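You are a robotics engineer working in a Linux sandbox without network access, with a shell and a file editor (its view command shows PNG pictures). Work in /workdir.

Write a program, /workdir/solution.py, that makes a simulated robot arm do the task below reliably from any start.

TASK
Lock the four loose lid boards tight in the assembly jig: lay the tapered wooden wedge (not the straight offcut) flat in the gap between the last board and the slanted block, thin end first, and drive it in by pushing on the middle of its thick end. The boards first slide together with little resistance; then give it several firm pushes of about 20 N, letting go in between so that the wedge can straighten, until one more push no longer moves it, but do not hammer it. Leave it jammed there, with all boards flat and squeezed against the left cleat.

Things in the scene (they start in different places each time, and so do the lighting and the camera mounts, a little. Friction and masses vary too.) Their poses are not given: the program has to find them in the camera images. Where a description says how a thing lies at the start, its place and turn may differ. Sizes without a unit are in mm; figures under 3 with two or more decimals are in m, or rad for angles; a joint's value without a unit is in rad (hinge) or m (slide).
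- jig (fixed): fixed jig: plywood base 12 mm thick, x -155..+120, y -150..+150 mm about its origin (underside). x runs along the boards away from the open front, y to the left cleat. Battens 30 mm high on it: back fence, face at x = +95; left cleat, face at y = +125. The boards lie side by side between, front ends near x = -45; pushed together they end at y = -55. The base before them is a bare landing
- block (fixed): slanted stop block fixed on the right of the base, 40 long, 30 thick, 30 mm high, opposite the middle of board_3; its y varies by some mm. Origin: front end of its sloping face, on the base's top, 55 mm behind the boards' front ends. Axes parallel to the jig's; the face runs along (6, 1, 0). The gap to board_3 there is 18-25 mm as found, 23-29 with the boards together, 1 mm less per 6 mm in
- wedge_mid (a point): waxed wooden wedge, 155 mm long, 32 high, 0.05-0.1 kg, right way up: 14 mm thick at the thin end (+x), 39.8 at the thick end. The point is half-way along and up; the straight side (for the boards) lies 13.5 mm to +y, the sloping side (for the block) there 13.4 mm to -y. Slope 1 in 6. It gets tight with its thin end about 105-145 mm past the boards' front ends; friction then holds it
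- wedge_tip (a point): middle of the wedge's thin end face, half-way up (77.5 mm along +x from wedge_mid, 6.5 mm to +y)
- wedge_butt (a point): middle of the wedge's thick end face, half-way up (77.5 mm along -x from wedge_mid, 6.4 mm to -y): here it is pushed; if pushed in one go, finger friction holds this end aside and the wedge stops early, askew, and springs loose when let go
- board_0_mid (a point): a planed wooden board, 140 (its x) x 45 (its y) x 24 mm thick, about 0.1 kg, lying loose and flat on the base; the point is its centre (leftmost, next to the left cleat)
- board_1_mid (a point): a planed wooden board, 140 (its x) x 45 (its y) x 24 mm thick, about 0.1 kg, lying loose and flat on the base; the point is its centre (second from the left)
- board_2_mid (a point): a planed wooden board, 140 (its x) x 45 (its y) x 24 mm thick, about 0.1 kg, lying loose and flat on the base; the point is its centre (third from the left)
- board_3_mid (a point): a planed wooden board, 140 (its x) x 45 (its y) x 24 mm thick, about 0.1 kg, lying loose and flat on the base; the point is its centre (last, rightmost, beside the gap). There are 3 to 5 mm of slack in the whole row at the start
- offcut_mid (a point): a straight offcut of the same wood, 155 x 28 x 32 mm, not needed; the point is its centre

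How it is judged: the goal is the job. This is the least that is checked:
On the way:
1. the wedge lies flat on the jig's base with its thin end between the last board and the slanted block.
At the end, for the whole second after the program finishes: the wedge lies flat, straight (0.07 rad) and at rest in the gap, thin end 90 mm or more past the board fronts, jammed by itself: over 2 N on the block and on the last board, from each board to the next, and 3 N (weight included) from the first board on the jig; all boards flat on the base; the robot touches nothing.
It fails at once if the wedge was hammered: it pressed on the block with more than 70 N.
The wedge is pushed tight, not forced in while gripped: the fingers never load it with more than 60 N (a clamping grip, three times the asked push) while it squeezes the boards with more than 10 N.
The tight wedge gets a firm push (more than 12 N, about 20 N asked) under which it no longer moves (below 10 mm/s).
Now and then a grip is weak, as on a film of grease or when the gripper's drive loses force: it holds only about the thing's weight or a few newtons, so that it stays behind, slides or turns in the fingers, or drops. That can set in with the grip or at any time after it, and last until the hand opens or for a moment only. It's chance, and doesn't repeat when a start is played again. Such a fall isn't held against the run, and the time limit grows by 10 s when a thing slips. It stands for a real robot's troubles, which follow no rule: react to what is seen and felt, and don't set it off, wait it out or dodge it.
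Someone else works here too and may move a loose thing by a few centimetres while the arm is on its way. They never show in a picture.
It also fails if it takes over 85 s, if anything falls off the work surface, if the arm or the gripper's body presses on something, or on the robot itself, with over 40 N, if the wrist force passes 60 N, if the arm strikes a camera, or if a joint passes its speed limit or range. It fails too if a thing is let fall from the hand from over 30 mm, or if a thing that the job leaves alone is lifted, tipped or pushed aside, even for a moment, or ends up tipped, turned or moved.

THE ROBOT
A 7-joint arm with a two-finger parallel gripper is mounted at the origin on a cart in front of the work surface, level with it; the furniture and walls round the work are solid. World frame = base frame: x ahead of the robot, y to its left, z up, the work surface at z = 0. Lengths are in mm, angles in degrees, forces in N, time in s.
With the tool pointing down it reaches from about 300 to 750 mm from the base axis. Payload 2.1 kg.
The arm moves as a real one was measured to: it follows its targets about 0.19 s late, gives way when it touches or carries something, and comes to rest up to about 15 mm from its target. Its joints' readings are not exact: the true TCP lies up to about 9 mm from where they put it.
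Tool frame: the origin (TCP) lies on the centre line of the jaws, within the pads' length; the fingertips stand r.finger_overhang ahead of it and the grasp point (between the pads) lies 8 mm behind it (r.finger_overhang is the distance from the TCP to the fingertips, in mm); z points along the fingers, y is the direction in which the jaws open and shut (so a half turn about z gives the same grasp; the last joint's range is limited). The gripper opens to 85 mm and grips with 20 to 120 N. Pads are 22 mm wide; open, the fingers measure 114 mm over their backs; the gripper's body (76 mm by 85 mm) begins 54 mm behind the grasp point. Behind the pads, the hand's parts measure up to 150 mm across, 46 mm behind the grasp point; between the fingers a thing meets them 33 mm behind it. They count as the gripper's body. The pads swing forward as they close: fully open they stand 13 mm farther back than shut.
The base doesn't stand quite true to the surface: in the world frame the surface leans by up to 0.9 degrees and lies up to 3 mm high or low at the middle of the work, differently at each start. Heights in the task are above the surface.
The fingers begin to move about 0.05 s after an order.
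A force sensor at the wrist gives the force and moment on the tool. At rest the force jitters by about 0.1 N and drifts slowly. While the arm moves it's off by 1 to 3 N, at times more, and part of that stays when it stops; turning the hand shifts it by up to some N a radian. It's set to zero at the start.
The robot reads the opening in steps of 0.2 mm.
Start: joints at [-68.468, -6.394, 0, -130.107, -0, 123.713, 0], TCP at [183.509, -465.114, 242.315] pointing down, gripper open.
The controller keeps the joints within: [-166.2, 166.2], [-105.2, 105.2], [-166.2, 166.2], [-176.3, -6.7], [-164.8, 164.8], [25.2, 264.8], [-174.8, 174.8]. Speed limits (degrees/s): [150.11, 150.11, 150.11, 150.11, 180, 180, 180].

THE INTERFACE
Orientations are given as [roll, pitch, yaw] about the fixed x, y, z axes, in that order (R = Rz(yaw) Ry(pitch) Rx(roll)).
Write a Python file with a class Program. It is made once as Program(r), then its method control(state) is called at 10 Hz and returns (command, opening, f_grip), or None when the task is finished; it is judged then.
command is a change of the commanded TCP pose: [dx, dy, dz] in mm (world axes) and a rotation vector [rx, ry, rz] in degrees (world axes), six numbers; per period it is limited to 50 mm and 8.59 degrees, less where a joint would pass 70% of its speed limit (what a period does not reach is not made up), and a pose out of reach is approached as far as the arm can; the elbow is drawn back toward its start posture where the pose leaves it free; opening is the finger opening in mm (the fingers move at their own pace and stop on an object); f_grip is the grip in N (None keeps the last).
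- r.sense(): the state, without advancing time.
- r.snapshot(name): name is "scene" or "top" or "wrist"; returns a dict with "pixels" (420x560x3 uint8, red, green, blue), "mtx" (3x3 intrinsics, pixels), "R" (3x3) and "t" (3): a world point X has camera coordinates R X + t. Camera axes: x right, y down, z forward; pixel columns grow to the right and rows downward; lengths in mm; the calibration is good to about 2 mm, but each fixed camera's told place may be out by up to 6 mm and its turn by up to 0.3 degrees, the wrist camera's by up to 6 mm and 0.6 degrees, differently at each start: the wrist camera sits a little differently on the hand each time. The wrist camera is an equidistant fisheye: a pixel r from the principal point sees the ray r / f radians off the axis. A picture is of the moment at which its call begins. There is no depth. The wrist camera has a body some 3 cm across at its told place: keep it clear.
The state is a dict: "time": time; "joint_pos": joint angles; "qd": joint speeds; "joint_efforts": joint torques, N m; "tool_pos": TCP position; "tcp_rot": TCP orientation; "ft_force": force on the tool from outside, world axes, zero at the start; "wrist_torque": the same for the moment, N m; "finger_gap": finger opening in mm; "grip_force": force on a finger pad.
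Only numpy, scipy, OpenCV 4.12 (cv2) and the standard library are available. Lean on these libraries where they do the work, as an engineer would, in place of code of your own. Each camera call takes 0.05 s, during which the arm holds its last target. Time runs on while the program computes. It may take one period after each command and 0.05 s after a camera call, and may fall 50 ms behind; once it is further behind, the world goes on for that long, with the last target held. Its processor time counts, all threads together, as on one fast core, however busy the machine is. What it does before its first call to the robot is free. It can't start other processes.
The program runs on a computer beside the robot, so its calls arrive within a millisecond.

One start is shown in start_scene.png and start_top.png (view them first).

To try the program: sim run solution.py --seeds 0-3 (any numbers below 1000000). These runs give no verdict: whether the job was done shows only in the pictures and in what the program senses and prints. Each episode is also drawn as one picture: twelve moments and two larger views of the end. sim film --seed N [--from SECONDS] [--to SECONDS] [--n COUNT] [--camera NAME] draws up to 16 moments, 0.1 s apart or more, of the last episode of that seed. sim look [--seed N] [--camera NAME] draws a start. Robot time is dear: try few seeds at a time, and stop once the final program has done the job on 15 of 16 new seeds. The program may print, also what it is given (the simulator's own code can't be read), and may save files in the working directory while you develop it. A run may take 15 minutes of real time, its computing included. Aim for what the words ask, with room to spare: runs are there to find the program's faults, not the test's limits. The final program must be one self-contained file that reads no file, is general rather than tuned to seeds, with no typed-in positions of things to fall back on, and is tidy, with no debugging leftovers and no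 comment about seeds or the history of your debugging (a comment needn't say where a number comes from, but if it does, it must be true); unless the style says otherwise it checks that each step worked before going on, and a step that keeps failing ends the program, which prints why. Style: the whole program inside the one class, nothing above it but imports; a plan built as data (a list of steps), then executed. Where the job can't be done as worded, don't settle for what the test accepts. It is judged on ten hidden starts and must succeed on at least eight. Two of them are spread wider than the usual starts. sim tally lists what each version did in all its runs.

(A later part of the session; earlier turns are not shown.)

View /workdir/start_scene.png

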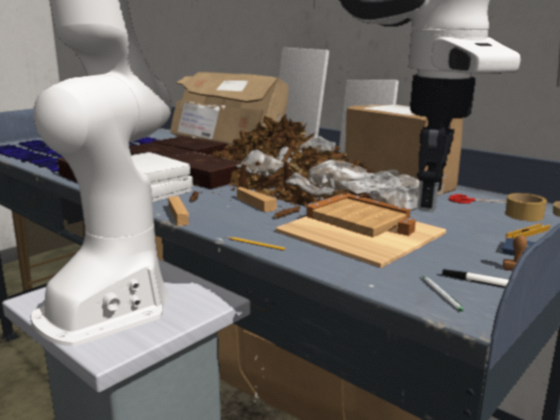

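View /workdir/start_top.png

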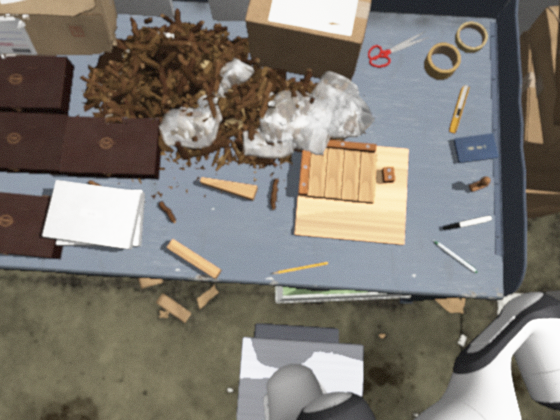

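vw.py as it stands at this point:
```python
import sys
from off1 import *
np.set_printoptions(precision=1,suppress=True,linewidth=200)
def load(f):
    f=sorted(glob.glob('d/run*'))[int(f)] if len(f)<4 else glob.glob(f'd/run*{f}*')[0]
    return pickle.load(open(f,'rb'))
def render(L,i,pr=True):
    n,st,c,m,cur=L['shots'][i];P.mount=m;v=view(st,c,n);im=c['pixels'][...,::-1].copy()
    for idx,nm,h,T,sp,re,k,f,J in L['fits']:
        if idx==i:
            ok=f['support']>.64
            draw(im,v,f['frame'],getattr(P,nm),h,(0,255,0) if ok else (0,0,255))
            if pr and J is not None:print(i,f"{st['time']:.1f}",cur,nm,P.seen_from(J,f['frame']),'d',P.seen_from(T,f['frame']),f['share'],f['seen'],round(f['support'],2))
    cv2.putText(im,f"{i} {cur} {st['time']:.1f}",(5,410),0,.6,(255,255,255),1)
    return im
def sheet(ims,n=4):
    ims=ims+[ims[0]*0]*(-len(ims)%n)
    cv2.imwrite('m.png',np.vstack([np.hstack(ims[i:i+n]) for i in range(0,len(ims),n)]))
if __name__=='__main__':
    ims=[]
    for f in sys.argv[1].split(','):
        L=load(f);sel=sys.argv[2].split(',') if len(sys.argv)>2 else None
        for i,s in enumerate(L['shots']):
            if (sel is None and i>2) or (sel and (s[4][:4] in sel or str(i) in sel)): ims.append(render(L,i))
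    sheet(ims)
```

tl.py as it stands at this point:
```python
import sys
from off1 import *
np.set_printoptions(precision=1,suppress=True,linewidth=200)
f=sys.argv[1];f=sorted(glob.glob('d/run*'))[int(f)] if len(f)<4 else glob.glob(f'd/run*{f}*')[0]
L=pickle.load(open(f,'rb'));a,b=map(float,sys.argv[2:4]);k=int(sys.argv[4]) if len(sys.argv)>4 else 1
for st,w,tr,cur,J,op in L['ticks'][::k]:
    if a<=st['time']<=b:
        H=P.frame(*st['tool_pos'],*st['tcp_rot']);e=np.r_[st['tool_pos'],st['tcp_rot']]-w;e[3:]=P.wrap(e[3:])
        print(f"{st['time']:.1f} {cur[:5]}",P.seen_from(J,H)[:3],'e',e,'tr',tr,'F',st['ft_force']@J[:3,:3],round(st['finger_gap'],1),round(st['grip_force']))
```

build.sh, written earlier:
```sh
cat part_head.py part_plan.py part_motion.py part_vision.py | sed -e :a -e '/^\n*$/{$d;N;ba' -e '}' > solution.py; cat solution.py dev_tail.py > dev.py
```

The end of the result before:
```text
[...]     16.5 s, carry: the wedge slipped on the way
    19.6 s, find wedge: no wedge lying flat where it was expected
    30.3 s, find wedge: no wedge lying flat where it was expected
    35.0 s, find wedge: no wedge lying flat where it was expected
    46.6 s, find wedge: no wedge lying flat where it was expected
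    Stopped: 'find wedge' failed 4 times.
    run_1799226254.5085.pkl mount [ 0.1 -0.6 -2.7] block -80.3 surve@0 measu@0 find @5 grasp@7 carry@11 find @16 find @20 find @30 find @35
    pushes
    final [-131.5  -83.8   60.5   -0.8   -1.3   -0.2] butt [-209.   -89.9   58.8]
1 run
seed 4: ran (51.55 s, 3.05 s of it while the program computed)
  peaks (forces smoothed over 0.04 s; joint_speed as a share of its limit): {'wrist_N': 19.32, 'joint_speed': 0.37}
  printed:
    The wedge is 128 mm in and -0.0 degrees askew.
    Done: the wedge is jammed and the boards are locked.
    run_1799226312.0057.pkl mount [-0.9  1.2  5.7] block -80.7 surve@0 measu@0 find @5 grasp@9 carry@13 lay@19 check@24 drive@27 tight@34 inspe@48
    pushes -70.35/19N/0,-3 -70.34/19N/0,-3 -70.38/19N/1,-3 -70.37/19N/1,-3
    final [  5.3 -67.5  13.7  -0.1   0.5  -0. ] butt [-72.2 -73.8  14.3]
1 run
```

```bash
cd /workdir; python3 vw.py 254.5085 find | head -22; python3 tl.py 254.5085 14.2 16.6 | cut -c1-40,130-180
```

View /workdir/m.png

```text
4 7.3 find wedge WEDGE [-41.  387.6   5.9   0.5  -1.   32.9] d [ 1.   0.7  0.9 -0.  -0.5 -1.6] [1. 1. 1. 1.] [22.  6. 22.  2.] 1.0
4 7.3 find wedge WEDGE [-77.4 465.6   7.1   0.2  -1.   23.5] d [-0.4  2.8  1.2 -0.4 -0.5  1.1] [1.  0.8 0.2 1. ] [18.  6. 22.  2.] 0.6
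4 7.3 find wedge WEDGE [ 84.6 286.1   7.2   0.3  10.2 -82.3] d [-1.4  0.9  3.2 -0.   9.5  6.2] [0.7 0.3 0.3 0.5] [22.  6. 22.  2.] 0.46
4 7.3 find wedge WEDGE [ 64.4 339.7  12.4   0.    0.1  91.3] d [ 0.6  5.3  7.7  0.2  0.9 -0.2] [0.1 0.5 0.3 0. ] [22.  6. 18.  2.] 0.21
4 7.3 find wedge WEDGE [ 80.4 325.   -1.8  -0.2  -3.7  87. ] d [ 3.3 -7.5 -6.3 -0.1 -3.  -1.5] [0.2 0.5 0.3 1. ] [22.  6. 17.  2.] 0.3
9 18.0 find wedge WEDGE [-143.9  -12.8    5.6    2.1   -3.8  -13.2] d [ 1.1  3.3  6.1  1.3 -3.8 -2.6] [0.5 0.5 1.  1. ] [22.  6. 22.  2.] 0.71
9 18.0 find wedge WEDGE [ -26.  -131.4   -1.4   -0.3    3.4 -179.1] d [-1.6  1.1  0.2  0.4  3.2 -0.5] [1.  0.8 0.3 0.5] [22.  6. 22.  2.] 0.65
9 18.0 find wedge WEDGE [-54.  -67.5  -7.2   0.2  -8.4  87.6] d [-0.7 -5.4 -6.3  0.3 -7.7  5.1] [0.3 1.  0.8 0. ] [22.  6. 20.  0.] 0.62
9 18.0 find wedge WEDGE [-25.5 -42.1  -7.7  -1.1  -3.  175.7] d [-1.6 -3.2 -7.2 -0.4 -3.1 -2.8] [0.2 0.2 0.8 0. ] [22.  6. 22.  2.] 0.46
9 18.0 find wedge WEDGE [ 15.2 -43.8   5.    0.5   0.7  -9.4] d [-0.1  0.5  5.4 -0.2  0.7 -1.8] [0.6 0.3 0.9 0. ] [15.  6. 21.  0.] 0.71
10 19.6 find wedge WEDGE [-144.3   -8.7    2.6   -0.3   -9.1  168.9] d [ 1.5 -1.8  3.   0.4 -9.1  2.3] [0.5 0.7 1.  0. ] [21.  6. 21.  0.] 0.73
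10 19.6 find wedge WEDGE [-128.2   -9.9  -12.8    1.3    4.4  -11.1] d [ -1.7   7.6 -12.5   0.6   4.4  -0.6] [0.3 0.3 1.  1. ] [22.  6. 22.  2.] 0.63
10 19.6 find wedge WEDGE [ -29.4 -129.5    9.9   -0.8    1.  -179.7] d [ 4.2 -1.  11.5 -0.   0.8 -1.1] [1.  1.  0.3 0.5] [22.  6. 22.  2.] 0.67
10 19.6 find wedge WEDGE [ -75.  -132.1   -0.8    1.3   -1.1   -9.1] d [ 0.2 -0.6  1.   0.5 -1.1 -1.6] [0.1 0.3 1.  1. ] [22.  6. 22.  2.] 0.54
10 19.6 find wedge WEDGE [ -59.3 -133.1   -6.2   -1.     4.5 -178.9] d [-0.9  2.  -4.4 -0.3  4.3  2.7] [1.  1.  0.2 1. ] [22.  6. 22.  2.] 0.65
12 28.6 find wedge WEDGE [ -76.2  465.5    8.2   -0.6    0.4 -156.3] d [ 0.2  0.   2.3  0.1 -0.1  1.3] [1.  1.  0.1 1. ] [22.  6. 22.  2.] 0.62
12 28.6 find wedge WEDGE [  12.   328.3    5.2   -0.7   -0.4 -175.8] d [ 3.1 -0.5  0.8  0.  -0.6  2.8] [0.7 0.3 0.1 0. ] [22.  6. 22.  2.] 0.38
12 28.6 find wedge WEDGE [  -1.   496.4    0.8   -1.    -1.1 -169.9] d [-0.8 -1.1 -5.7 -0.3 -1.4 -0.3] [0.2 0.3 0.3 0. ] [22.  6. 22.  2.] 0.25
12 28.6 find wedge WEDGE [ 73.9 382.8   2.6  -0.2  -0.9  86.8] d [-1.1 -5.3 -2.6 -0.1 -0.1  1.4] [0.1 0.2 0.3 0. ] [14.  6. 11.  2.] 0.15
12 28.6 find wedge WEDGE [ 67.7 364.6   6.8  -0.2  -0.2  92.2] d [ 0.4 -1.   1.8  0.   0.5  0.7] [0.1 0.  0.4 0. ] [16.  6. 14.  0.] 0.19
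13 30.3 find wedge WEDGE [ -73.9  464.6    1.9   -0.4   -1.4 -156.4] d [-1.4  1.8 -4.   0.2 -1.9  1.1] [1.  0.8 0.1 0. ] [22.  6. 22.  0.] 0.58
13 30.3 find wedge WEDGE [  21.9  328.7    6.6   -0.6   -1.6 -176.9] d [-6.9 -3.2  2.2  0.1 -1.8  1.6] [0.6 0.2 0.1 0. ] [22.  6. 22.  2.] 0.33
14.2 carry [-151.2  225.3   79.2] e [-4.
14.3 carry [-150.7  214.    79.1] e [-3.
14.4 carry [-149.5  195.9   78.6] e [-2.
14.5 carry [-148.1  171.7   78. ] e [-1.
14.6 carry [-147.2  145.1   77.6] e [-0.
14.7 carry [-147.2  118.4   77.4] e [-0.
14.8 carry [-148.5   93.    77.2] e [-1.
14.9 carry [-150.9   68.9   77.3] e [-3.
15.0 carry [-152.7   45.6   78.5] e [-5.
15.1 carry [-152.6   22.4   81.4] e [-5.
15.2 carry [-151.9   -0.8   84. ] e [-4.
15.3 carry [-150.9  -24.3   85.3] e [-4.
15.4 carry [-150.1  -46.7   85.2] e [-3.
15.5 carry [-149.8  -65.    84. ] e [-4.
15.6 carry [-149.6  -77.5   82.2] e [-4.
15.7 carry [-149.1  -84.3   80.4] e [-3.
15.8 carry [-148.3  -85.7   79.2] e [-3.
15.9 carry [-147.3  -84.5   78.6] e [-2.
16.1 carry [-146.5  -83.    78.5] e [-1.
16.2 carry [-146.5  -82.8   78.4] e [-1.
16.3 carry [-146.5  -82.9   78.4] e [-1.
16.4 carry [-146.5  -82.9   78.3] e [-1.
16.5 find  [-146.4  -82.9   78.3] e [-1.
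16.6 find  [-146.3  -82.8   78.2] e [ -19.5 0
```

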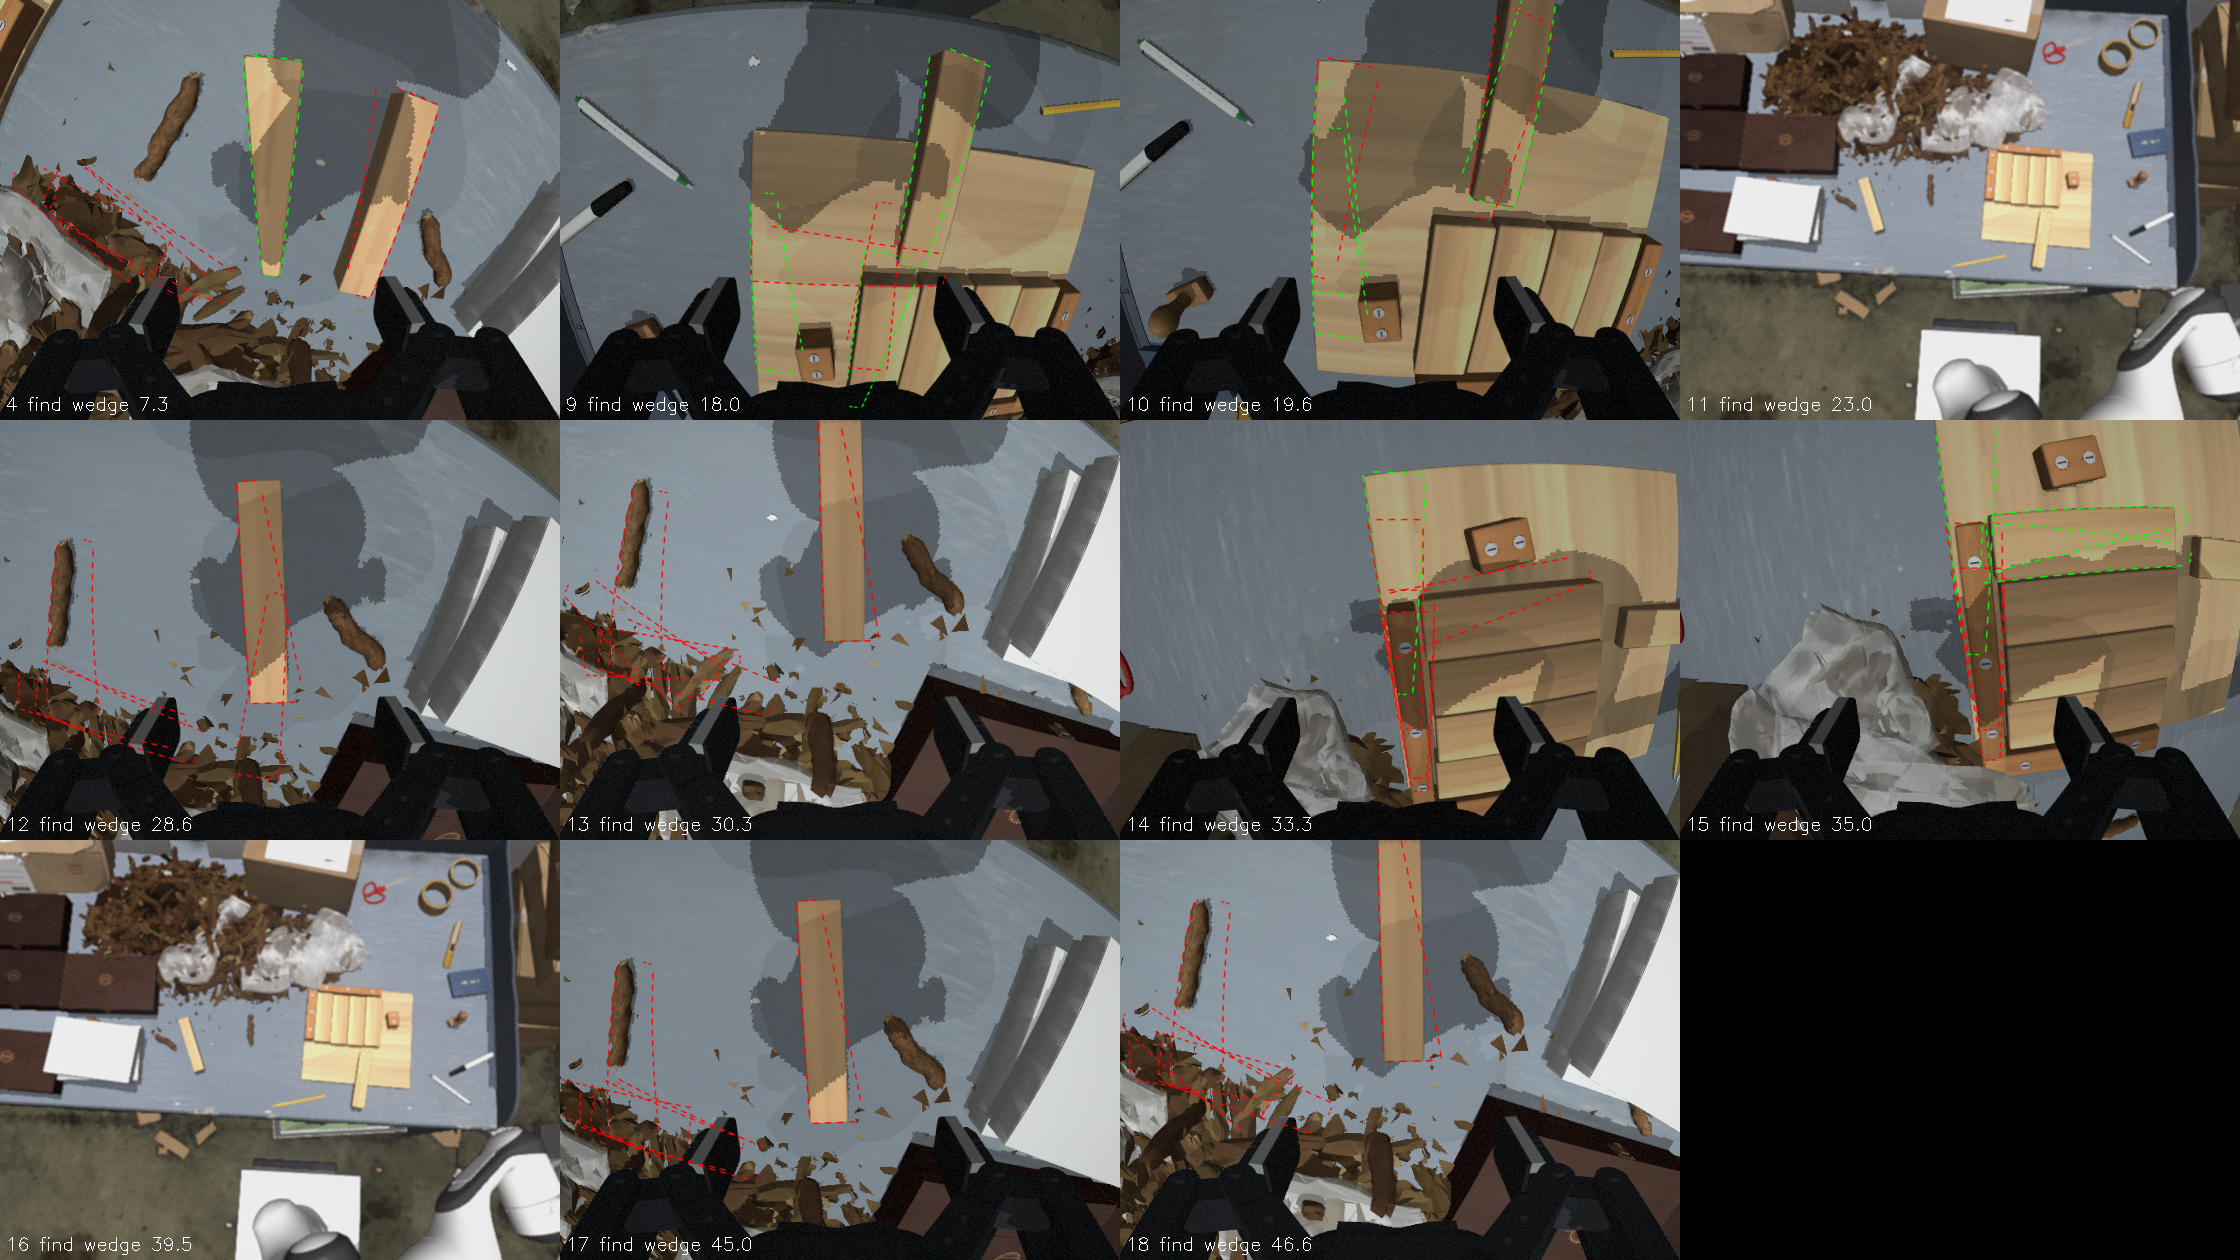

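```bash
cd /workdir && sh build.sh; wc -l solution.py; cat part_head.py part_plan.py
```

```bash
cd /workdir && cat part_motion.py
```

```bash
cd /workdir && cat part_vision.py; sim tally
```

```text
752 solution.py
from types import SimpleNamespace

import cv2
import numpy as np
from scipy.ndimage import maximum_filter
from scipy.optimize import least_squares
from scipy.spatial.transform import Rotation


class Program:
    """Locks the lid boards in the jig with the wedge.

    Units are mm, degrees, N and s. A frame is a 4x4 matrix; a hand pose is
    [x, y, z, roll, pitch, yaw] with the yaw not wrapped. The wedge's frame is
    under wedge_mid, on its bottom face; the jig's is on its underside.
    """

    # Outlines, counter-clockwise, each in the frame of its thing.
    WEDGE = np.array([[77.5, 13.5], [-77.5, 13.5], [-77.5, -26.3], [77.5, -0.5]])
    OFFCUT = np.array([[77.5, 14.0], [-77.5, 14.0], [-77.5, -14.0], [77.5, -14.0]])
    BASE = np.array([[120.0, 150.0], [-155.0, 150.0], [-155.0, -150.0], [120.0, -150.0]])
    BLOCK = np.array([[38.6, 5.7], [1.1, -0.5], [5.8, -28.7], [43.3, -22.5]])   # less its rounded edges
    TIP, BUTT = (77.5, 6.5, 0.0), (-77.5, -6.4, 0.0)    # under the middles of the wedge's ends
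    WEDGE_HEIGHT, BASE_HEIGHT, BLOCK_HEIGHT = 32.0, 12.0, 30.0
    BOARD_FRONT, BOARD_SIDE, BLOCK_FRONT = -45.0, -55.0, 10.0
    BLOCK_GAP = 26.0            # middle of the stated range; the block's fit starts from it

    # Grips in order of choice: (x along the wedge, TCP height, spare opening, force). The first is
    # near the centre of mass; the others only fetch a wedge that lies close beside something.
    GRIPS = [(-16.0, 21.0, 18.0, 28.0), (45.0, 28.0, 12.0, 60.0), (-62.0, 28.0, 12.0, 60.0)]
    HALF_TAPER, FULL_OPENING = 4.76, 85.0
    CARRY_HEIGHT = 55.0         # of the wedge's bottom above the work surface
    PUSH_FORCE, PUSH_LEAN = 20.0, 12.0
    WORK_AREA = (540.0, 80.0), 470.0    # centre and half width of what is searched
    PERIOD = 0.1

    def __init__(self, r):
        self.r = r
        self.state = r.sense()
        start = np.r_[self.state["tool_pos"], self.state["tcp_rot"]]
        start[3] %= 360.0
        self.home = start
        self.sent = start                   # the commanded pose
        self.wanted = [start] * 3           # the latest wanted poses, newest last
        self.trim = np.zeros(6)             # what makes up for the arm's friction and sag
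        self.last_pose = start
        self.opening = self.FULL_OPENING
        self.grip = self.GRIPS[0]
        self.mount = np.zeros(3)
        self.jig = self.block_y = self.wedge = None
        self.guesses = []                   # frames at which to look for the wedge
        self.in_hand = self.held_gap = None
        self.in_sight = False               # whether the camera has seen it in the hand
        self.first_wrist_view = None
        # Each action gives None if it worked, else the reason why not.
        # (name, action, step to go on from after a failure, tries, test for having nothing to do)
        self.plan = [
            ("survey", self.survey, "survey", 2, None),
            ("measure jig", self.measure_jig, "measure jig", 3, None),
            ("find wedge", self.find_wedge, "find wedge", 4, None),
            ("grasp", self.grasp, "find wedge", 4, self.is_laid),
            ("carry", self.carry, "find wedge", 5, self.is_laid),
            ("lay", self.lay, "find wedge", 3, self.is_laid),
            ("check laid", self.check_laid, "find wedge", 3, None),
            ("drive", self.drive, "check laid", 3, None),
            ("tighten", self.tighten, "check laid", 2, None),
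            ("inspect", self.inspect, "check laid", 2, None),
        ]
        self.task = self.execute()

    def control(self, state):
        self.state = state
        return next(self.task, None)

    def execute(self):
        names = [step[0] for step in self.plan]
        failures = dict.fromkeys(names, 0)
        index = 0
        while index < len(self.plan):
            name, action, fallback, tries, needless = self.plan[index]
            trouble = None if needless and needless() else (yield from action())
            if trouble is None:
                index += 1
                continue
            failures[name] += 1
            print(f"{self.state['time']:.1f} s, {name}: {trouble}")
            if failures[name] >= tries:
                print(f"Stopped: '{name}' failed {tries} times.")
                return
            index = names.index(fallback)
        print("Done: the wedge is jammed and the boards are locked.")

    # ------------------------------------------------------------------- steps

    def survey(self):
        """Finds the jig and the likely wedges in the top camera's picture."""
        yield from self.hold(1)
        self.first_wrist_view = self.look("wrist")
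        view = self.look("top")
        plan = self.plan_view(view, *self.WORK_AREA, self.BASE_HEIGHT, 5.0)
        score, rough = self.match(plan, self.BASE, range(-40, 41, 4), 1.0, 1)[0]
        if score < 1.0:
            return "no jig in the top picture"
        self.jig = self.fit(view, rough, self.BASE, self.BASE_HEIGHT,
                            [10, 10, 2, 0.3, 0.3, 3], 4, least=0.1, piece=25).frame
        self.guesses = self.wedge_guesses(view)
        return None if self.guesses else "no wedge in the top picture"

    def measure_jig(self):
        """Calibrates the wrist camera, then measures the jig and its block from close by."""
        yield from self.move(self.jig @ self.frame(-25, -60, 130, 180), 350, settle=5)
        self.mount = np.zeros(3)
        self.mount, contrast = self.find_mount([self.look("wrist"), self.first_wrist_view])
        if contrast < 8:
            return "the pads are not seen"
        view = self.look("wrist")
        x, y, _, _, _, yaw = self.pose(self.jig)
        plan = self.plan_view(view, (x, y), 210, self.BASE_HEIGHT, 4.0)
        _, rough = self.match(plan, self.BASE, yaw + np.arange(-4, 5), 1.0, 1)[0]
        base = self.fit(view, rough, self.BASE, self.BASE_HEIGHT, [6, 6, 8, 1, 1, 1.5], 12, least=0.3)
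        if base.share[:3].min() < 0.6:
            self.jig = rough
            return "the base's edges are not seen"
        self.jig = base.frame
        usual = self.frame(self.BLOCK_FRONT, self.BOARD_SIDE - self.BLOCK_GAP, self.BASE_HEIGHT)
        block = self.fit(view, self.jig @ usual, self.BLOCK, self.BLOCK_HEIGHT,
                         [1, 4, 1, 0.1, 0.1, 0.5], 9, least=0.06)
        if block.support < 0.4:
            return "the block is not seen"
        self.block_y = self.seen_from(self.jig, block.frame)[1]
        return None

    def find_wedge(self):
        """Looks for the wedge with the wrist camera, above the best guess."""
        if self.guesses:
            yield from self.rise(120)
        else:
            yield from self.rise(self.home[2])
            yield from self.travel(self.home, 400, settle=3)
            self.guesses = self.wedge_guesses(self.look("top"))
            if not self.guesses:
                return "no wedge in the top picture"
        guess = self.pose(self.guesses.pop(0))
        self.opening = self.FULL_OPENING
        level = self.frame(*guess[:2], yaw=guess[5])
        for ahead in (30, 80):      # the second viewpoint sees past clutter at the thick end
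            yield from self.move(level @ self.frame(ahead, 0, 135, 180, 0, self.HALF_TAPER), 350, settle=4)
            found = self.search_wedge(self.look("wrist"), guess[:2])
            if found is not None:
                self.wedge = found
                return None
        return "no wedge lying flat where it was expected"

    def grasp(self):
        """Grips the wedge across its thickness, at the first place that has room for the fingers."""
        self.guesses = [self.wedge]
        for self.grip in self.GRIPS:
            self.opening = self.grip_width() + self.grip[2]
            # The last stretch is straight down, so that the joints' friction has settled before it.
            yield from self.move(self.frame(z=85) @ self.grip_frame(), 200, settle=0)
            touched = self.feels(8.0, along=[0, 0, 1])
            if not (yield from self.move(self.frame(z=50) @ self.grip_frame(), 80, within=2.5, stop=touched)):
                seen = self.fit_wedge(self.look("wrist"), self.wedge, [4, 4, 3, 0.7, 1.5, 2], 12)
                if not seen.sure:
                    return "the wedge is no longer there"
                self.wedge = seen.frame
                if not (yield from self.move(self.grip_frame(), 60, within=2.5, stop=touched)):
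                    break
                if self.seen_from(self.wedge, self.hand())[2] < 26:     # deep enough all the same
                    yield from self.move(self.frame(z=7) @ self.hand(), 40, within=2.0)
                    break
            yield from self.rise(self.wedge[2, 3] + 100)
        else:
            return "no room for the fingers beside the wedge"
        self.opening = 0.0
        yield from self.hold(7)
        self.held_gap = self.state["finger_gap"]
        if not -7 < self.held_gap - self.grip_width() < 4:
            yield from self.release()
            return f"no proper grip (opening {self.held_gap:.1f} mm)"
        # The jaws have centred it; how far along and how deep it sits follows from the last look.
        x, _, z, _, pitch, yaw = self.seen_from(self.wedge, self.hand())
        yaw = np.clip(yaw, 0, 2 * self.HALF_TAPER)
        self.in_hand = np.linalg.inv(self.frame(x, x / 12.0, z, 180, pitch, yaw))
        view = self.look("wrist")
        seen = self.fit_wedge(view, view.hand @ self.in_hand, [3, 2, 1.5, 0.5, 0.5, 3], 14)
        self.in_sight = seen.sure           # clutter can hide the thick end
        if self.in_sight:
            self.in_hand = np.linalg.inv(view.hand) @ seen.frame
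        return None

    def carry(self):
        """Lifts the wedge and brings it over the landing, round the cleat and the boards."""
        _, y, z = self.seen_from(self.jig, self.held_wedge())[:3]
        lift = max(self.CARRY_HEIGHT - z, 52.0)
        if self.grip is not self.GRIPS[0]:
            # The arm drifts outward as it lifts, which would rub the wedge on what is beside it.
            outward = self.state["tool_pos"][:2] / np.linalg.norm(self.state["tool_pos"][:2])
            yield from self.move(self.frame(*(-20 * outward), 3) @ self.hand(), 50, settle=2)
        yield from self.move(self.frame(z=lift) @ self.hand(), 120, settle=3)
        if self.grip_changed() or (self.in_sight and not self.still_held()):
            yield from self.put_down()
            return "the wedge slipped as it was lifted"
        route = [self.jig @ self.frame(-130, side, z + lift) for side in ((235, -78) if y > 235 else (-78,))]
        route = [self.hand_for(spot) for spot in route]
        if y > 350:     # away from the things round it first, so that its ends can swing freely
            way = route[0][:3, 3] - self.state["tool_pos"]
            route.insert(0, self.frame(*(70 * way / np.linalg.norm(way))) @ self.frame(*self.wanted[-1]))
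        for target in route:
            if (yield from self.move(target, 260, settle=0, stop=self.grip_changed)):
                break
        yield from self.hold(4)
        held = self.still_held()
        if held and self.grip is self.GRIPS[0]:
            return None
        if not self.grip_changed():
            yield from self.move(self.hand_for(self.jig @ self.frame(-110, -110, z + lift)), 100, within=3.0)
        yield from self.put_down()
        return "the wedge slipped on the way" if self.grip is self.GRIPS[0] else "set down for a better grip"

    def lay(self):
        """Lowers the wedge beside the last board, slides its thin end into the gap, lets go."""
        side = (self.BOARD_SIDE + self.block_y + 16.0) / 2      # centres the thin end in the gap
        glide = self.BASE_HEIGHT + 7.0
        # The fingers stay well short of the boards' front ends, however the wedge sits in them.
        deepest = min(26.0, self.BOARD_FRONT - 24.0 + self.place(self.in_hand, self.TIP)[0])
        # (thin end's x, straight side's y, bottom's z, speed, tolerance, force that stops the move)
        path = [(-4, -66, self.CARRY_HEIGHT, 120, 2.5, 10.0),
                (-4, -66, glide, 60, 2.0, 6.0),
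                (0, side, glide, 30, 1.2, 6.0),
                (deepest, side, glide, 35, 2.0, 6.0)]
        for tip, y, z, speed, within, force in path:
            self.jig = self.jig_in(self.look("wrist"))
            target = self.hand_for(self.jig @ self.frame(tip - 77.5, y - 13.5, z))
            feels = self.feels(force)
            if (yield from self.move(target, speed, within=within,
                                     stop=lambda: feels() or self.grip_changed())):
                break
        yield from self.put_down()
        return None

    def check_laid(self):
        """Confirms that the wedge lies flat with its thin end in the gap."""
        seen = yield from self.view_gap()
        self.guesses = [self.wedge]
        if not seen:
            return "the wedge is not seen on the jig"
        if not self.is_laid():
            x, y, _ = self.in_jig(self.TIP)
            return f"the wedge does not lie flat in the gap (thin end at {x:.0f}, {y:.0f} mm)"
        return None

    def drive(self):
        """Slides the wedge in with the shut fingers until it meets resistance."""
        self.opening = 0.0
        x, y, _ = self.in_jig(self.BUTT)
        yield from self.move(self.pusher(x - 16, y, 42), 200, within=4.0)
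        if (yield from self.move(self.pusher(x - 16, y), 70, within=1.5, stop=self.feels(7.0))):
            return "the fingers met something behind the wedge"
        tight = self.BOARD_FRONT + self.tight_depth() - 155.0
        feels = self.feels(6.0)
        for to, speed in ((tight - 20, 35), (self.BOARD_FRONT - 3, 14)):
            if to > x and (yield from self.move(self.pusher(to, self.BOARD_SIDE - 19.9), speed,
                                                settle=0, stop=feels, even=True)):
                break
        else:
            return "the wedge did not get tight"
        depth = self.fingertip()[0] + 155.0 - self.BOARD_FRONT
        yield from self.back_off()
        return f"the wedge is stuck only {depth:.0f} mm in" if depth < 75 else None

    def tighten(self):
        """Gives firm pushes, letting go in between, until they no longer move the wedge."""
        reached = []
        while len(reached) < 10:
            position = yield from self.push()
            yield from self.back_off()
            if position is None:
                return "a push did not reach its force"
            reached.append(position)
            if len(reached) >= 4 and np.diff(reached)[-2:].max() < 0.3:
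                return None
        return "the wedge still moves with each push"

    def inspect(self):
        """Moves clear and confirms that the wedge has stayed straight and at the right depth."""
        butt = self.fingertip()[0]
        self.wedge = self.jig @ self.frame(butt + 81.0, self.BOARD_SIDE - 13.5, self.BASE_HEIGHT)
        if not (yield from self.view_gap()):
            return "the wedge is not seen on the jig"
        depth = self.in_jig(self.TIP)[0] - self.BOARD_FRONT
        yaw = self.seen_from(self.jig, self.wedge)[5]
        print(f"The wedge is {depth:.0f} mm in and {yaw:.1f} degrees askew.")
        if depth > self.tight_depth() + 7:
            return "the wedge is too deep for four flat boards"
        if depth < self.tight_depth() - 12 or abs(yaw) > 3:
            return "the wedge is not seated"
        return None

    # ------------------------------------------------------- finding the wedge

    def wedge_guesses(self, view):
        """Wooden pieces in the top picture, the most wedge-like first."""
        plan = self.plan_view(view, *self.WORK_AREA, 24.0, 3.75)
        wedges = self.match(plan, self.WEDGE, range(0, 360, 4), 1.0, 3)
        offcuts = self.match(plan, self.OFFCUT, range(0, 180, 4), 1.0, 4)

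        def merit(found):
            score, T = found
            rival = max((s for s, U in offcuts if np.linalg.norm((T - U)[:2, 3]) < 40), default=score)
            return score + 2 * (score - rival)

        return [T for score, T in sorted(wedges, key=merit, reverse=True) if score > 1.0][:2]

    def fit_wedge(self, view, T, spread, reach):
        """Fits the wedge; `sure` says that both long sides were found, unlike on the offcut.

        Over the jig its edges are faint, so they must be nearly complete. Elsewhere
        they are strong, but clutter may hide a part of them.
        """
        least, needed = (0.015, 0.65) if self.over_jig(T, 30) else (0.12, 0.42)
        seen = self.fit(view, T, self.WEDGE, self.WEDGE_HEIGHT, spread, reach, least=least, piece=7.0)
        seen.sure = seen.support >= needed and min(seen.share[0], seen.share[2]) >= 0.85 * needed
        return seen

    def over_jig(self, T, margin):
        xy = self.seen_from(self.jig, T)[:2]
        return (xy > self.BASE.min(0) - margin).all() and (xy < self.BASE.max(0) + margin).all()

    def search_wedge(self, view, centre):
        """The wedge's frame, at any turn and up to about 10 cm from `centre`, or None."""
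        plan = self.plan_view(view, centre, 180, self.WEDGE_HEIGHT + 4, 2.5)
        best, best_merit = None, 1.2
        for score, T in self.match(plan, self.WEDGE, range(0, 360, 3), 0.2, 5):
            seen = self.fit_wedge(view, T, [5, 5, 10, 1, 4, 3], 7)
            merit = score + seen.support - 0.4 * self.over_jig(T, 30)
            if seen.sure and seen.seen.sum() >= 30 and merit > best_merit:
                best, best_merit = seen.frame, merit
        return best

    def view_gap(self):
        """Looks down on the gap and measures the wedge there; gives whether it was found."""
        if self.seen_from(self.jig, self.hand())[2] < 75:
            # Back first: the arm drifts forward as it rises, and would catch a board or the wedge.
            for shift, speed in (([-22, 0, 0], 90), ([-5, 0, 55], 160)):
                goal = self.wanted[-1] + np.r_[self.jig[:3, :3] @ shift, 0, 0, 0]
                yield from self.travel(goal, speed, settle=1)
        self.opening = self.FULL_OPENING
        x, y, _, _, _, yaw = self.seen_from(self.jig, self.wedge)
        yield from self.move(self.jig @ self.frame(min(x + 35, 15), -72, 115, 180), 200, settle=4)
        view = self.look("wrist")
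        jig = self.jig_in(view)
        expected = jig @ self.frame(x, y, self.BASE_HEIGHT, yaw=yaw)
        seen = self.fit_wedge(view, expected, [4, 2, 1, 0.5, 1, 1.5], 8)
        found = seen.frame if seen.support > 0.75 else self.search_wedge(view, expected[:2, 3])
        if found is not None:
            self.wedge = self.jig @ np.linalg.inv(jig) @ found
        return found is not None

    def is_laid(self):
        """Whether the wedge, as last seen, lies flat with its thin end in the gap."""
        x, y, _ = self.in_jig(self.TIP)
        _, _, z, _, pitch, yaw = self.seen_from(self.jig, self.wedge)
        return (self.BLOCK_FRONT + 2 < x < self.BASE[0, 0] and self.block_y < y < self.BOARD_SIDE
                and abs(yaw) < 10 and z < self.BASE_HEIGHT + 8 and abs(pitch) < 6)

    def jig_in(self, view):
        """The jig as measured from this view: the arm's errors change from place to place."""
        base = self.fit(view, self.jig, self.BASE, self.BASE_HEIGHT, [3, 3, 0.5, 0.1, 0.1, 0.7], 12, least=0.3)
        return base.frame if base.support > 0.6 else self.jig

    def in_jig(self, point):
        """A point of the wedge in the jig's frame."""
        return self.place(np.linalg.inv(self.jig) @ self.wedge, point)

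    # ------------------------------------------------------- holding the wedge

    def grip_width(self):
        """The wedge's thickness at the rear edge of the pads."""
        return 26.9 - (self.grip[0] - 11.0) / 6.0

    def grip_frame(self):
        """Where the hand grips: upright, unless the wedge clearly lies on a slope."""
        x, y, z, _, pitch, yaw = self.pose(self.wedge)
        if self.over_jig(self.wedge, 0):
            z += max(0.0, self.BASE_HEIGHT - self.seen_from(self.jig, self.wedge)[2])
        along, height = self.grip[:2]
        return (self.frame(x, y, z, 0, pitch if abs(pitch) > 3 else 0, yaw)
                @ self.frame(along, along / 12.0, height, 180, 0, self.HALF_TAPER))

    def held_wedge(self):
        return self.hand() @ self.in_hand

    def hand_for(self, wedge):
        return wedge @ np.linalg.inv(self.in_hand)

    def grip_changed(self):
        return abs(self.state["finger_gap"] - self.held_gap) > 3.0

    def still_held(self):
        """Whether the wedge sits in the hand much as before; a small shift is taken on."""
        view = self.look("wrist")
        before = view.hand @ self.in_hand
        seen = self.fit_wedge(view, before, [3, 1, 3, 0.5, 2, 2], 12)
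        shift = np.abs(self.seen_from(before, seen.frame))
        if self.grip_changed() or not seen.sure or (shift > [8, 4, 6, 5, 4, 6]).any():
            return False
        self.in_hand = np.linalg.inv(view.hand) @ seen.frame
        return True

    def put_down(self):
        """Lowers whatever is still between the fingers until it rests, and lets go."""
        if self.state["finger_gap"] > 8:
            yield from self.hold(2)
            for above, speed, force in ((self.BASE_HEIGHT + 12, 50, 6.0), (-6, 16, 3.5)):
                feels = self.feels(force, along=[0, 0, 1])
                drop = self.seen_from(self.jig, self.held_wedge())[2] - above
                if drop > 0 and (yield from self.travel(
                        self.wanted[-1] - [0, 0, drop, 0, 0, 0], speed, settle=0, even=True,
                        stop=lambda: feels() or self.state["finger_gap"] < 8)):
                    break
        self.wedge = self.held_wedge()
        self.guesses = [self.wedge]
        yield from self.release()

    def release(self):
        self.opening = self.grip_width() + self.grip[2]
        yield from self.hold(5)

    # ----------------------------------------------------------------- pushing

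    def tight_depth(self):
        """How far past the boards' front ends the thin end gets with the boards flat and together."""
        return self.BLOCK_FRONT - self.BOARD_FRONT + 6.0 * (self.BOARD_SIDE - self.block_y - 14.0)

    def pusher(self, x, y, above=0.0):
        """The hand that puts its fingertips' leading edge at (x, y) in the jig, at mid wedge height."""
        z = self.BASE_HEIGHT + self.WEDGE_HEIGHT / 2 + above
        edge = self.frame(-11.0, 0, -self.r.finger_overhang)
        return self.jig @ self.frame(x, y, z, 180, -self.PUSH_LEAN) @ edge

    def fingertip(self):
        """The fingertips' leading edge in the jig's frame."""
        return self.place(np.linalg.inv(self.jig) @ self.hand(), [11.0, 0, self.r.finger_overhang])

    def push(self):
        """One firm push; gives how far the fingers got, or None if the force was not reached."""
        axes = self.jig[:3, :3]
        zero, start = self.state["ft_force"].copy(), self.wanted[-1]
        offset, firm = np.zeros(3), []
        for _ in range(50):
            load = (zero - self.state["ft_force"]) @ axes       # on the wedge
            firm = firm + [self.fingertip()[0]] if load[0] > self.PUSH_FORCE - 2.0 else []
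            if len(firm) >= 5 and firm[-1] - firm[-4] < 0.3:
                return firm[-1]
            if load[0] < 2.5:
                offset[0] += 2.5
            else:               # no drag to the side, and a little downwards so that it stays flat
                change = np.array([self.PUSH_FORCE, 0.0, -2.0]) - load
                step = np.clip([0.5, 0.2, 0.35] * change, [-4, -1, -2], [5, 1, 2])
                offset += step + [0, 0, 0.12 * step[0]]     # the arm dips as it is loaded
            yield self.command(start + np.r_[axes @ offset, 0, 0, 0], learn=False)
        return None

    def back_off(self):
        """Lets go of the wedge's thick end."""
        x = self.fingertip()[0]
        for behind in (14.0, 19.0, 24.0):
            yield from self.move(self.pusher(x - behind, self.BOARD_SIDE - 19.9), 110, settle=0, learn=False)
            yield from self.hold(3)
            if self.fingertip()[0] < x - 3.0:
                return
```

```text
    # ------------------------------------------------------------------ motion

    def hand(self):
        return self.frame(*self.state["tool_pos"], *self.state["tcp_rot"])

    def hand_pose(self):
        """The measured pose, its angles unwrapped to go with the wanted ones."""
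        near = self.wanted[-1][3:]
        return np.r_[self.state["tool_pos"], near + self.wrap(self.state["tcp_rot"] - near)]

    def feels(self, limit, along=None):
        """A test for the wrist force having changed from now by more than `limit`."""
        zero = self.state["ft_force"].copy()

        def test():
            change = self.state["ft_force"] - zero
            return (np.linalg.norm(change) if along is None else change @ along) > limit

        return test

    def command(self, wanted, learn=True):
        """One period's order. The trim integrates the error left after the arm's delay."""
        pose = self.hand_pose()
        if learn:
            scale = np.array([1, 1, 1, 0.25, 0.25, 0.25])
            error = (0.3 * self.wanted[-2] + 0.7 * self.wanted[-3] - pose) / scale
            pace = np.linalg.norm(self.wanted[-1] - self.wanted[-3])
            # A joint held by friction needs a brisker trim to break loose.
            stuck = (np.abs(pose - self.last_pose) < 0.1 * scale) & (np.abs(error) > 0.6)
            step = 0.22 * error / (1 + pace / 25) + 0.5 * stuck * np.sign(error)
            self.trim = np.clip(self.trim + np.clip(step, -1.5, 1.5) * scale, -22 * scale, 22 * scale)
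        self.last_pose = pose
        self.wanted = self.wanted[1:] + [wanted]
        before, self.sent = self.sent, wanted + self.trim
        turn = self.frame(*self.sent)[:3, :3] @ self.frame(*before)[:3, :3].T
        change = np.r_[(self.sent - before)[:3], Rotation.from_matrix(turn).as_rotvec(degrees=True)]
        return change, self.opening, self.grip[3]

    def hold(self, periods):
        for _ in range(periods):
            yield self.command(self.wanted[-1], learn=False)

    def rise(self, z):
        """Goes straight up to height z, if below it."""
        if self.wanted[-1][2] < z - 1:
            yield from self.travel(np.r_[self.wanted[-1][:2], z, self.wanted[-1][3:]], 200, settle=0)

    def move(self, T, speed, **options):
        """Travels to a hand frame, turning the way that keeps the last joint in range."""
        goal = self.pose(T)
        goal[3] %= 360.0
        bearing = np.degrees(np.arctan2(goal[1], goal[0]))
        twist = self.wrap(goal[5] - bearing)
        if abs(twist) > 177:        # either end of the range will do: take the nearer one
            twist = np.copysign(twist, self.wanted[-1][5] - bearing)
        goal[5] = bearing + np.clip(twist, -166.0, 166.0)
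        return (yield from self.travel(goal, speed, **options))

    def travel(self, goal, speed, settle=15, within=0.0, stop=None, even=False, learn=True):
        """Goes straight to a pose, then waits up to `settle` periods to be `within` mm of it.

        Gives True if the test `stop` ended the move; the arm then stays where it is.
        """
        start = self.wanted[-1]
        span = goal - start
        duration = max(np.linalg.norm(span[:3]) / speed, np.linalg.norm(span[3:]) / 65.0)
        count = int(np.ceil(duration / self.PERIOD))
        ramp = 1 if even else int(np.clip(np.ceil(max(speed / 70, np.linalg.norm(span[3:]) / 20)), 2, 5))
        pace = np.convolve(np.ones(max(count, 1)), np.ones(ramp))
        shares = np.cumsum(pace) / pace.sum()
        for i in range(len(shares) + settle):
            if stop is not None and stop():
                yield self.command(np.r_[self.hand_pose()[:3], self.wanted[-2][3:]], learn=False)
                return True
            error = np.abs(self.hand_pose() - goal)
            if i > len(shares) and (error < within * np.array([1.5, 1, 1.5, 0.6, 0.6, 0.35])).all():
                break
            yield self.command(start + span * shares[min(i, len(shares) - 1)], learn or i > len(shares))
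        return False
```

```text
    # ---------------------------------------------------------------- geometry

    @staticmethod
    def frame(x=0.0, y=0.0, z=0.0, roll=0.0, pitch=0.0, yaw=0.0):
        T = np.eye(4)
        T[:3, :3] = Rotation.from_euler("xyz", [roll, pitch, yaw], degrees=True).as_matrix()
        T[:3, 3] = x, y, z
        return T

    @staticmethod
    def pose(T):
        return np.r_[T[:3, 3], Rotation.from_matrix(T[:3, :3]).as_euler("xyz", degrees=True)]

    @staticmethod
    def place(T, points):
        return np.asarray(points, float) @ T[:3, :3].T + T[:3, 3]

    @staticmethod
    def wrap(angle):
        return (angle + 180.0) % 360.0 - 180.0

    def seen_from(self, A, B):
        """The pose of frame B in frame A."""
        return self.pose(np.linalg.inv(A) @ B)

    # ------------------------------------------------------------------ vision

    def look(self, name):
        """Takes a picture; the wrist camera's pose gets the mount correction."""
        state = self.r.sense()
        shot = self.r.snapshot(name)
        hand = self.frame(*state["tool_pos"], *state["tcp_rot"])
        camera = np.eye(4)
        camera[:3, :3], camera[:3, 3] = shot["R"], shot["t"]
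        pixels = cv2.GaussianBlur(shot["pixels"].astype(np.float32), (0, 0), 0.7)
        hidden = np.zeros(pixels.shape[:2], np.uint8)
        if name == "wrist":
            camera = camera @ hand @ self.frame(*self.mount) @ np.linalg.inv(hand)
            # The gripper is the black thing in the picture's lower part.
            hidden[:] = (pixels.max(2) < 40) & (pixels[..., 0] - pixels[..., 2] < 8)
            hidden[:int(0.6 * len(hidden))] = 0
            hidden = cv2.dilate(hidden, np.ones((13, 13), np.uint8))
        red, green, blue = cv2.split(np.log(pixels + 4.0))
        # Brightness counts for less than colour, since shadows change only brightness.
        tone = cv2.merge([red - blue, 1.5 * (red - green), 0.3 * green])
        return SimpleNamespace(pixels=pixels, tone=tone, hidden=hidden, camera=camera, hand=hand,
                               mtx=np.asarray(shot["mtx"]), fisheye=name == "wrist",
                               eye=np.linalg.inv(camera)[:3, 3])

    def project(self, view, points):
        p = self.place(view.camera, points)
        if view.fisheye:
            off_axis = np.hypot(p[..., :1], p[..., 1:2]) + 1e-9
            ray = p[..., :2] * np.arctan2(off_axis, p[..., 2:]) / off_axis
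        else:
            ray = p[..., :2] / p[..., 2:]
        return ray * np.diag(view.mtx)[:2] + view.mtx[:2, 2]

    @staticmethod
    def sample(image, uv, outside=0):
        flat = uv.reshape(len(uv), -1, 2).astype(np.float32)
        values = cv2.remap(image, flat, None, cv2.INTER_LINEAR, borderValue=(outside,) * 3)
        return values.reshape(uv.shape[:-1] + image.shape[2:])

    def find_mount(self, views):
        """The wrist camera's mount error, from where the open pads appear."""
        tip, face = self.r.finger_overhang - 13.0, self.state["finger_gap"] / 2
        rubber, half = 2.4, 10.3    # the black facing's thickness and half width
        # Points on the facing's rim, each with a small step out of it.
        rim = [((-half, face + rubber, tip - d), (0, 0.7, 0)) for d in range(4, 32, 3)]
        rim += [((x, face, tip), (0, -0.7, 0)) for x in range(-8, 9, 2)]
        rim += [((half, face, tip - d), (0, -0.7, 0)) for d in range(4, 20, 2)]
        rim += [((-half, face + rubber / 2, tip), (-0.8, 0, 0))] * 4
        points = np.array([[np.subtract(p, out), np.add(p, out)] for p, out in rim])
        points = np.concatenate([points, points * [1, -1, 1]])
        best = np.zeros(3)
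        for step, count in ((1.0, 9), (0.2, 6)):
            axis = step * np.arange(-count, count + 1)
            shifts = best + np.stack(np.meshgrid(axis, axis, axis), -1).reshape(-1, 3)
            uv = self.project(views[0], self.place(views[0].hand, points + shifts[:, None, None]))
            light = np.mean([np.minimum(view.pixels[..., 1], 60.0) for view in views], axis=0)
            contrast = np.diff(self.sample(light, uv)).mean((1, 2))
            best = shifts[contrast.argmax()]
        bias = [1.5, 0.0, -3.3]     # of this method, as found by touching with the fingertips
        return best - bias, contrast.max()

    def plan_view(self, view, centre, half, height, cell):
        """The picture laid out on a level plane: columns along x, rows along y."""
        axis = np.arange(-half, half + cell, cell)
        x, y = np.meshgrid(centre[0] + axis, centre[1] + axis)
        grid = np.dstack([x, y, np.full_like(x, height)])
        uv = self.project(view, grid)
        tone = self.sample(view.tone, uv)
        clear = cv2.erode(1 - self.sample(view.hidden, uv, outside=1), np.ones((3, 3), np.uint8))
        wood = np.clip((tone[..., 0] - 0.1) / 0.2, 0, 1)
        if not view.fisheye:
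            red = self.sample(view.pixels, uv)[..., 0]
            wood *= np.clip((red / np.median(red[clear > 0]) - 0.85) / 0.3, 0, 1)
        dx, dy = (cv2.Sobel(tone, cv2.CV_32F, *d, scale=0.25) for d in ((1, 0), (0, 1)))
        strength = (dx * dx + dy * dy).sum(2) + 0.04 ** 2
        # Edge direction as a doubled angle, so that faint and strong edges count alike.
        layers = [(dx * dx - dy * dy).sum(2) / strength, 2 * (dx * dy).sum(2) / strength, wood - 0.5]
        layers = (np.dstack(layers) * clear[..., None]).astype(np.float32)
        return SimpleNamespace(layers=layers, grid=grid, cell=cell)

    def match(self, plan, outline, yaws, surround, count):
        """The best distinct places of an outline in a plan view, as (score, frame).

        Edges along the outline and wood inside it score; wood round it counts
        against, with the weight `surround`.
        """
        half = int(np.linalg.norm(outline, axis=1).max() / plan.cell) + 5
        best = np.full(plan.layers.shape[:2], -np.inf, np.float32)
        best_yaw = np.zeros_like(best)
        padded = cv2.copyMakeBorder(plan.layers, half, half, half, half, cv2.BORDER_CONSTANT)
        for yaw in yaws:
            corners = outline @ self.frame(yaw=yaw)[:2, :2].T / plan.cell + half
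            fixed = np.round(corners * 16).astype(np.int32)
            edges = np.zeros((2 * half + 1, 2 * half + 1, 2), np.float32)
            for a, b in zip(fixed, np.roll(fixed, -1, 0)):
                normal = 2 * np.arctan2(*(b - a)[::-1]) + np.pi
                cv2.line(edges, a, b, (np.cos(normal), np.sin(normal)), 1, cv2.LINE_8, 4)
            edges = cv2.GaussianBlur(edges / np.linalg.norm(edges, axis=2).sum(), (3, 3), 0.6)
            inside = cv2.fillConvexPoly(np.zeros(edges.shape[:2], np.float32), fixed, 1, cv2.LINE_8, 4)
            ring = cv2.dilate(inside, np.ones((7, 7), np.uint8)) - inside
            region = inside / inside.sum() - surround * ring / ring.sum()
            score = cv2.matchTemplate(padded, np.dstack([edges, region]), cv2.TM_CCORR)
            best_yaw[score > best] = yaw
            best = np.maximum(best, score)
        rows, cols = np.nonzero(best == maximum_filter(best, int(24 / plan.cell)))
        order = np.argsort(-best[rows, cols])[:count]
        return [(best[i, j], self.frame(*plan.grid[i, j, :2], yaw=best_yaw[i, j]))
                for i, j in zip(rows[order], cols[order])]

    def silhouette(self, view, T, outline, height, piece):
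        """Short pieces of a prism's visible border, and the side each belongs to."""
        eye = self.place(np.linalg.inv(T), view.eye)
        pieces, sides = [], []
        for side, (a, b) in enumerate(zip(outline, np.roll(outline, -1, 0))):
            faces_camera = (eye[:2] - a) @ [b[1] - a[1], a[0] - b[0]] > 0
            length = np.linalg.norm(b - a)
            cuts = np.linspace(2 / length, 1 - 2 / length, max(2, round(length / piece)) + 1)
            ends = np.c_[a + cuts[:, None] * (b - a), np.full(len(cuts), 0.0 if faces_camera else height)]
            pieces += list(zip(ends[:-1], ends[1:]))
            sides += [side] * (len(cuts) - 1)
        pieces, sides = np.array(pieces), np.array(sides)
        if outline is self.BASE:    # the battens cover part of its border
            x, y, _ = pieces.mean(1).T
            bare = (x < self.BOARD_FRONT - 30) | (y < self.BOARD_SIDE - 30)
            pieces, sides = pieces[bare], sides[bare]
        return pieces, sides

    def find_edges(self, view, ends, reach, least):
        """For each piece, the best edge within `reach` pixels to either side."""
        along = ends[:, 1] - ends[:, 0]
        normal = along[:, ::-1] * [1, -1] / np.linalg.norm(along, axis=1, keepdims=True)
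        offsets = np.arange(-reach - 1.5, reach + 1.6, 0.5)
        uv = (ends[:, 0, None, None] + np.linspace(0, 1, 9)[:, None, None] * along[:, None, None]
              + offsets[:, None] * normal[:, None, None])
        profile = self.sample(view.tone, uv).mean(1)
        blocked = self.sample(view.hidden, uv, outside=1).max(1) > 0
        blocked = maximum_filter(blocked, (1, 7))[:, 3:-3]
        step = np.linalg.norm(profile[:, 4:] - profile[:, :-4], axis=2)
        before, here, after = step[:, :-2], step[:, 1:-1], step[:, 2:]
        offsets = offsets[3:-3]
        peak = (here >= before) & (here > after) & (here > least) & ~blocked
        merit = peak * np.sqrt(here) * np.exp(-0.5 * (offsets / reach) ** 2)
        pick = np.arange(len(ends)), merit.argmax(1)
        fine = 0.25 * (after - before)[pick] / np.maximum((2 * here - before - after)[pick], 1e-6)
        shift = offsets[pick[1]] + np.clip(fine, -0.5, 0.5)
        return SimpleNamespace(at=ends.mean(1) + shift[:, None] * normal, normal=normal, shift=shift,
                               found=peak[pick], visible=~blocked[:, len(offsets) // 2])

    def fit(self, view, T, outline, height, spread, reach, least=0.015, piece=10.0):
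        """Fits a prism's frame to the edges in a picture, starting from T.

        `spread` says how far each pose value may be off. The result holds the
        frame and, for each side, the share of its visible pieces on an edge.
        """
        spread, x, fitted = np.asarray(spread, float), np.zeros(6), T
        for pixels in (reach, reach / 2, reach / 4, 2.5, 2.0):
            pixels = max(2.0, round(pixels))
            pieces, _ = self.silhouette(view, fitted, outline, height, piece)
            edge = self.find_edges(view, self.project(view, self.place(fitted, pieces)), pixels, least)
            middles, at, normal = (a[edge.found] for a in (pieces.mean(1), edge.at, edge.normal))

            def misfit(x):
                uv = self.project(view, self.place(T @ self.frame(*(x * spread)), middles))
                miss = ((uv - at) * normal).sum(1)
                return np.r_[2 * miss / np.hypot(1, miss / (0.5 * pixels)), x]

            x = least_squares(misfit, x, method="lm", xtol=1e-2, ftol=1e-2, max_nfev=35).x
            fitted = T @ self.frame(*(x * spread))
        pieces, sides = self.silhouette(view, fitted, outline, height, piece)
        edge = self.find_edges(view, self.project(view, self.place(fitted, pieces)), 2.0, least)
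        good = edge.found & (np.abs(edge.shift) < 1.3)
        seen = np.bincount(sides, edge.visible)
        return SimpleNamespace(frame=fitted, share=np.bincount(sides, good) / np.maximum(seen, 1),
                               seen=seen, support=good.sum() / max(seen.sum(), 1))

versions 1-8: 37 runs
version 9, injB.py: 1 runs, on seeds 12; peak wrist force 20 N, highest fall 19 mm, largest shift of a thing to be left alone 119 mm
version 10, injC.py: 1 runs, on seeds 13; peak wrist force 4 N, highest fall 36 mm, largest shift of a thing to be left alone 0 mm
version 11, injD.py: 1 runs, on seeds 14; peak wrist force 20 N, highest fall 22 mm, largest shift of a thing to be left alone 0 mm
version 12, dev.py: 8 runs, on seeds 15-22; peak wrist force 1 N, highest fall 0 mm, largest shift of a thing to be left alone 0 mm
version 13, dev.py: 1 runs, on seeds 15; peak wrist force 20 N, highest fall 0 mm, largest shift of a thing to be left alone 0 mm
version 14, dev.py: 8 runs, on seeds 100-107; peak wrist force 20 N, highest fall 1 mm, largest shift of a thing to be left alone 0 mm
version 15, dev.py: 4 runs, on seeds 100,108-110; peak wrist force 20 N, highest fall 0 mm, largest shift of a thing to be left alone 7 mm
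version 16, solution.py: 8 runs, on seeds 2000-2007; peak wrist force 20 N, highest fall 0 mm, largest shift of a thing to be left alone 0 mm
version 17, dev.py: 1 runs, on seeds 2004; peak wrist force 20 N, highest fall 0 mm, largest shift of a thing to be left alone 0 mm
version 18, dev.py: 1 runs, on seeds 2004; peak wrist force 13 N, highest fall 3 mm, largest shift of a thing to be left alone 0 mm
version 19, dev.py: 2 runs, on seeds 4,2004; peak wrist force 20 N, highest fall 0 mm, largest shift of a thing to be left alone 0 mm
version 20, injE.py: 1 runs, on seeds 6; peak wrist force 4 N, highest fall 21 mm, largest shift of a thing to be left alone 0 mm
The program as it stands hasn't run.
```

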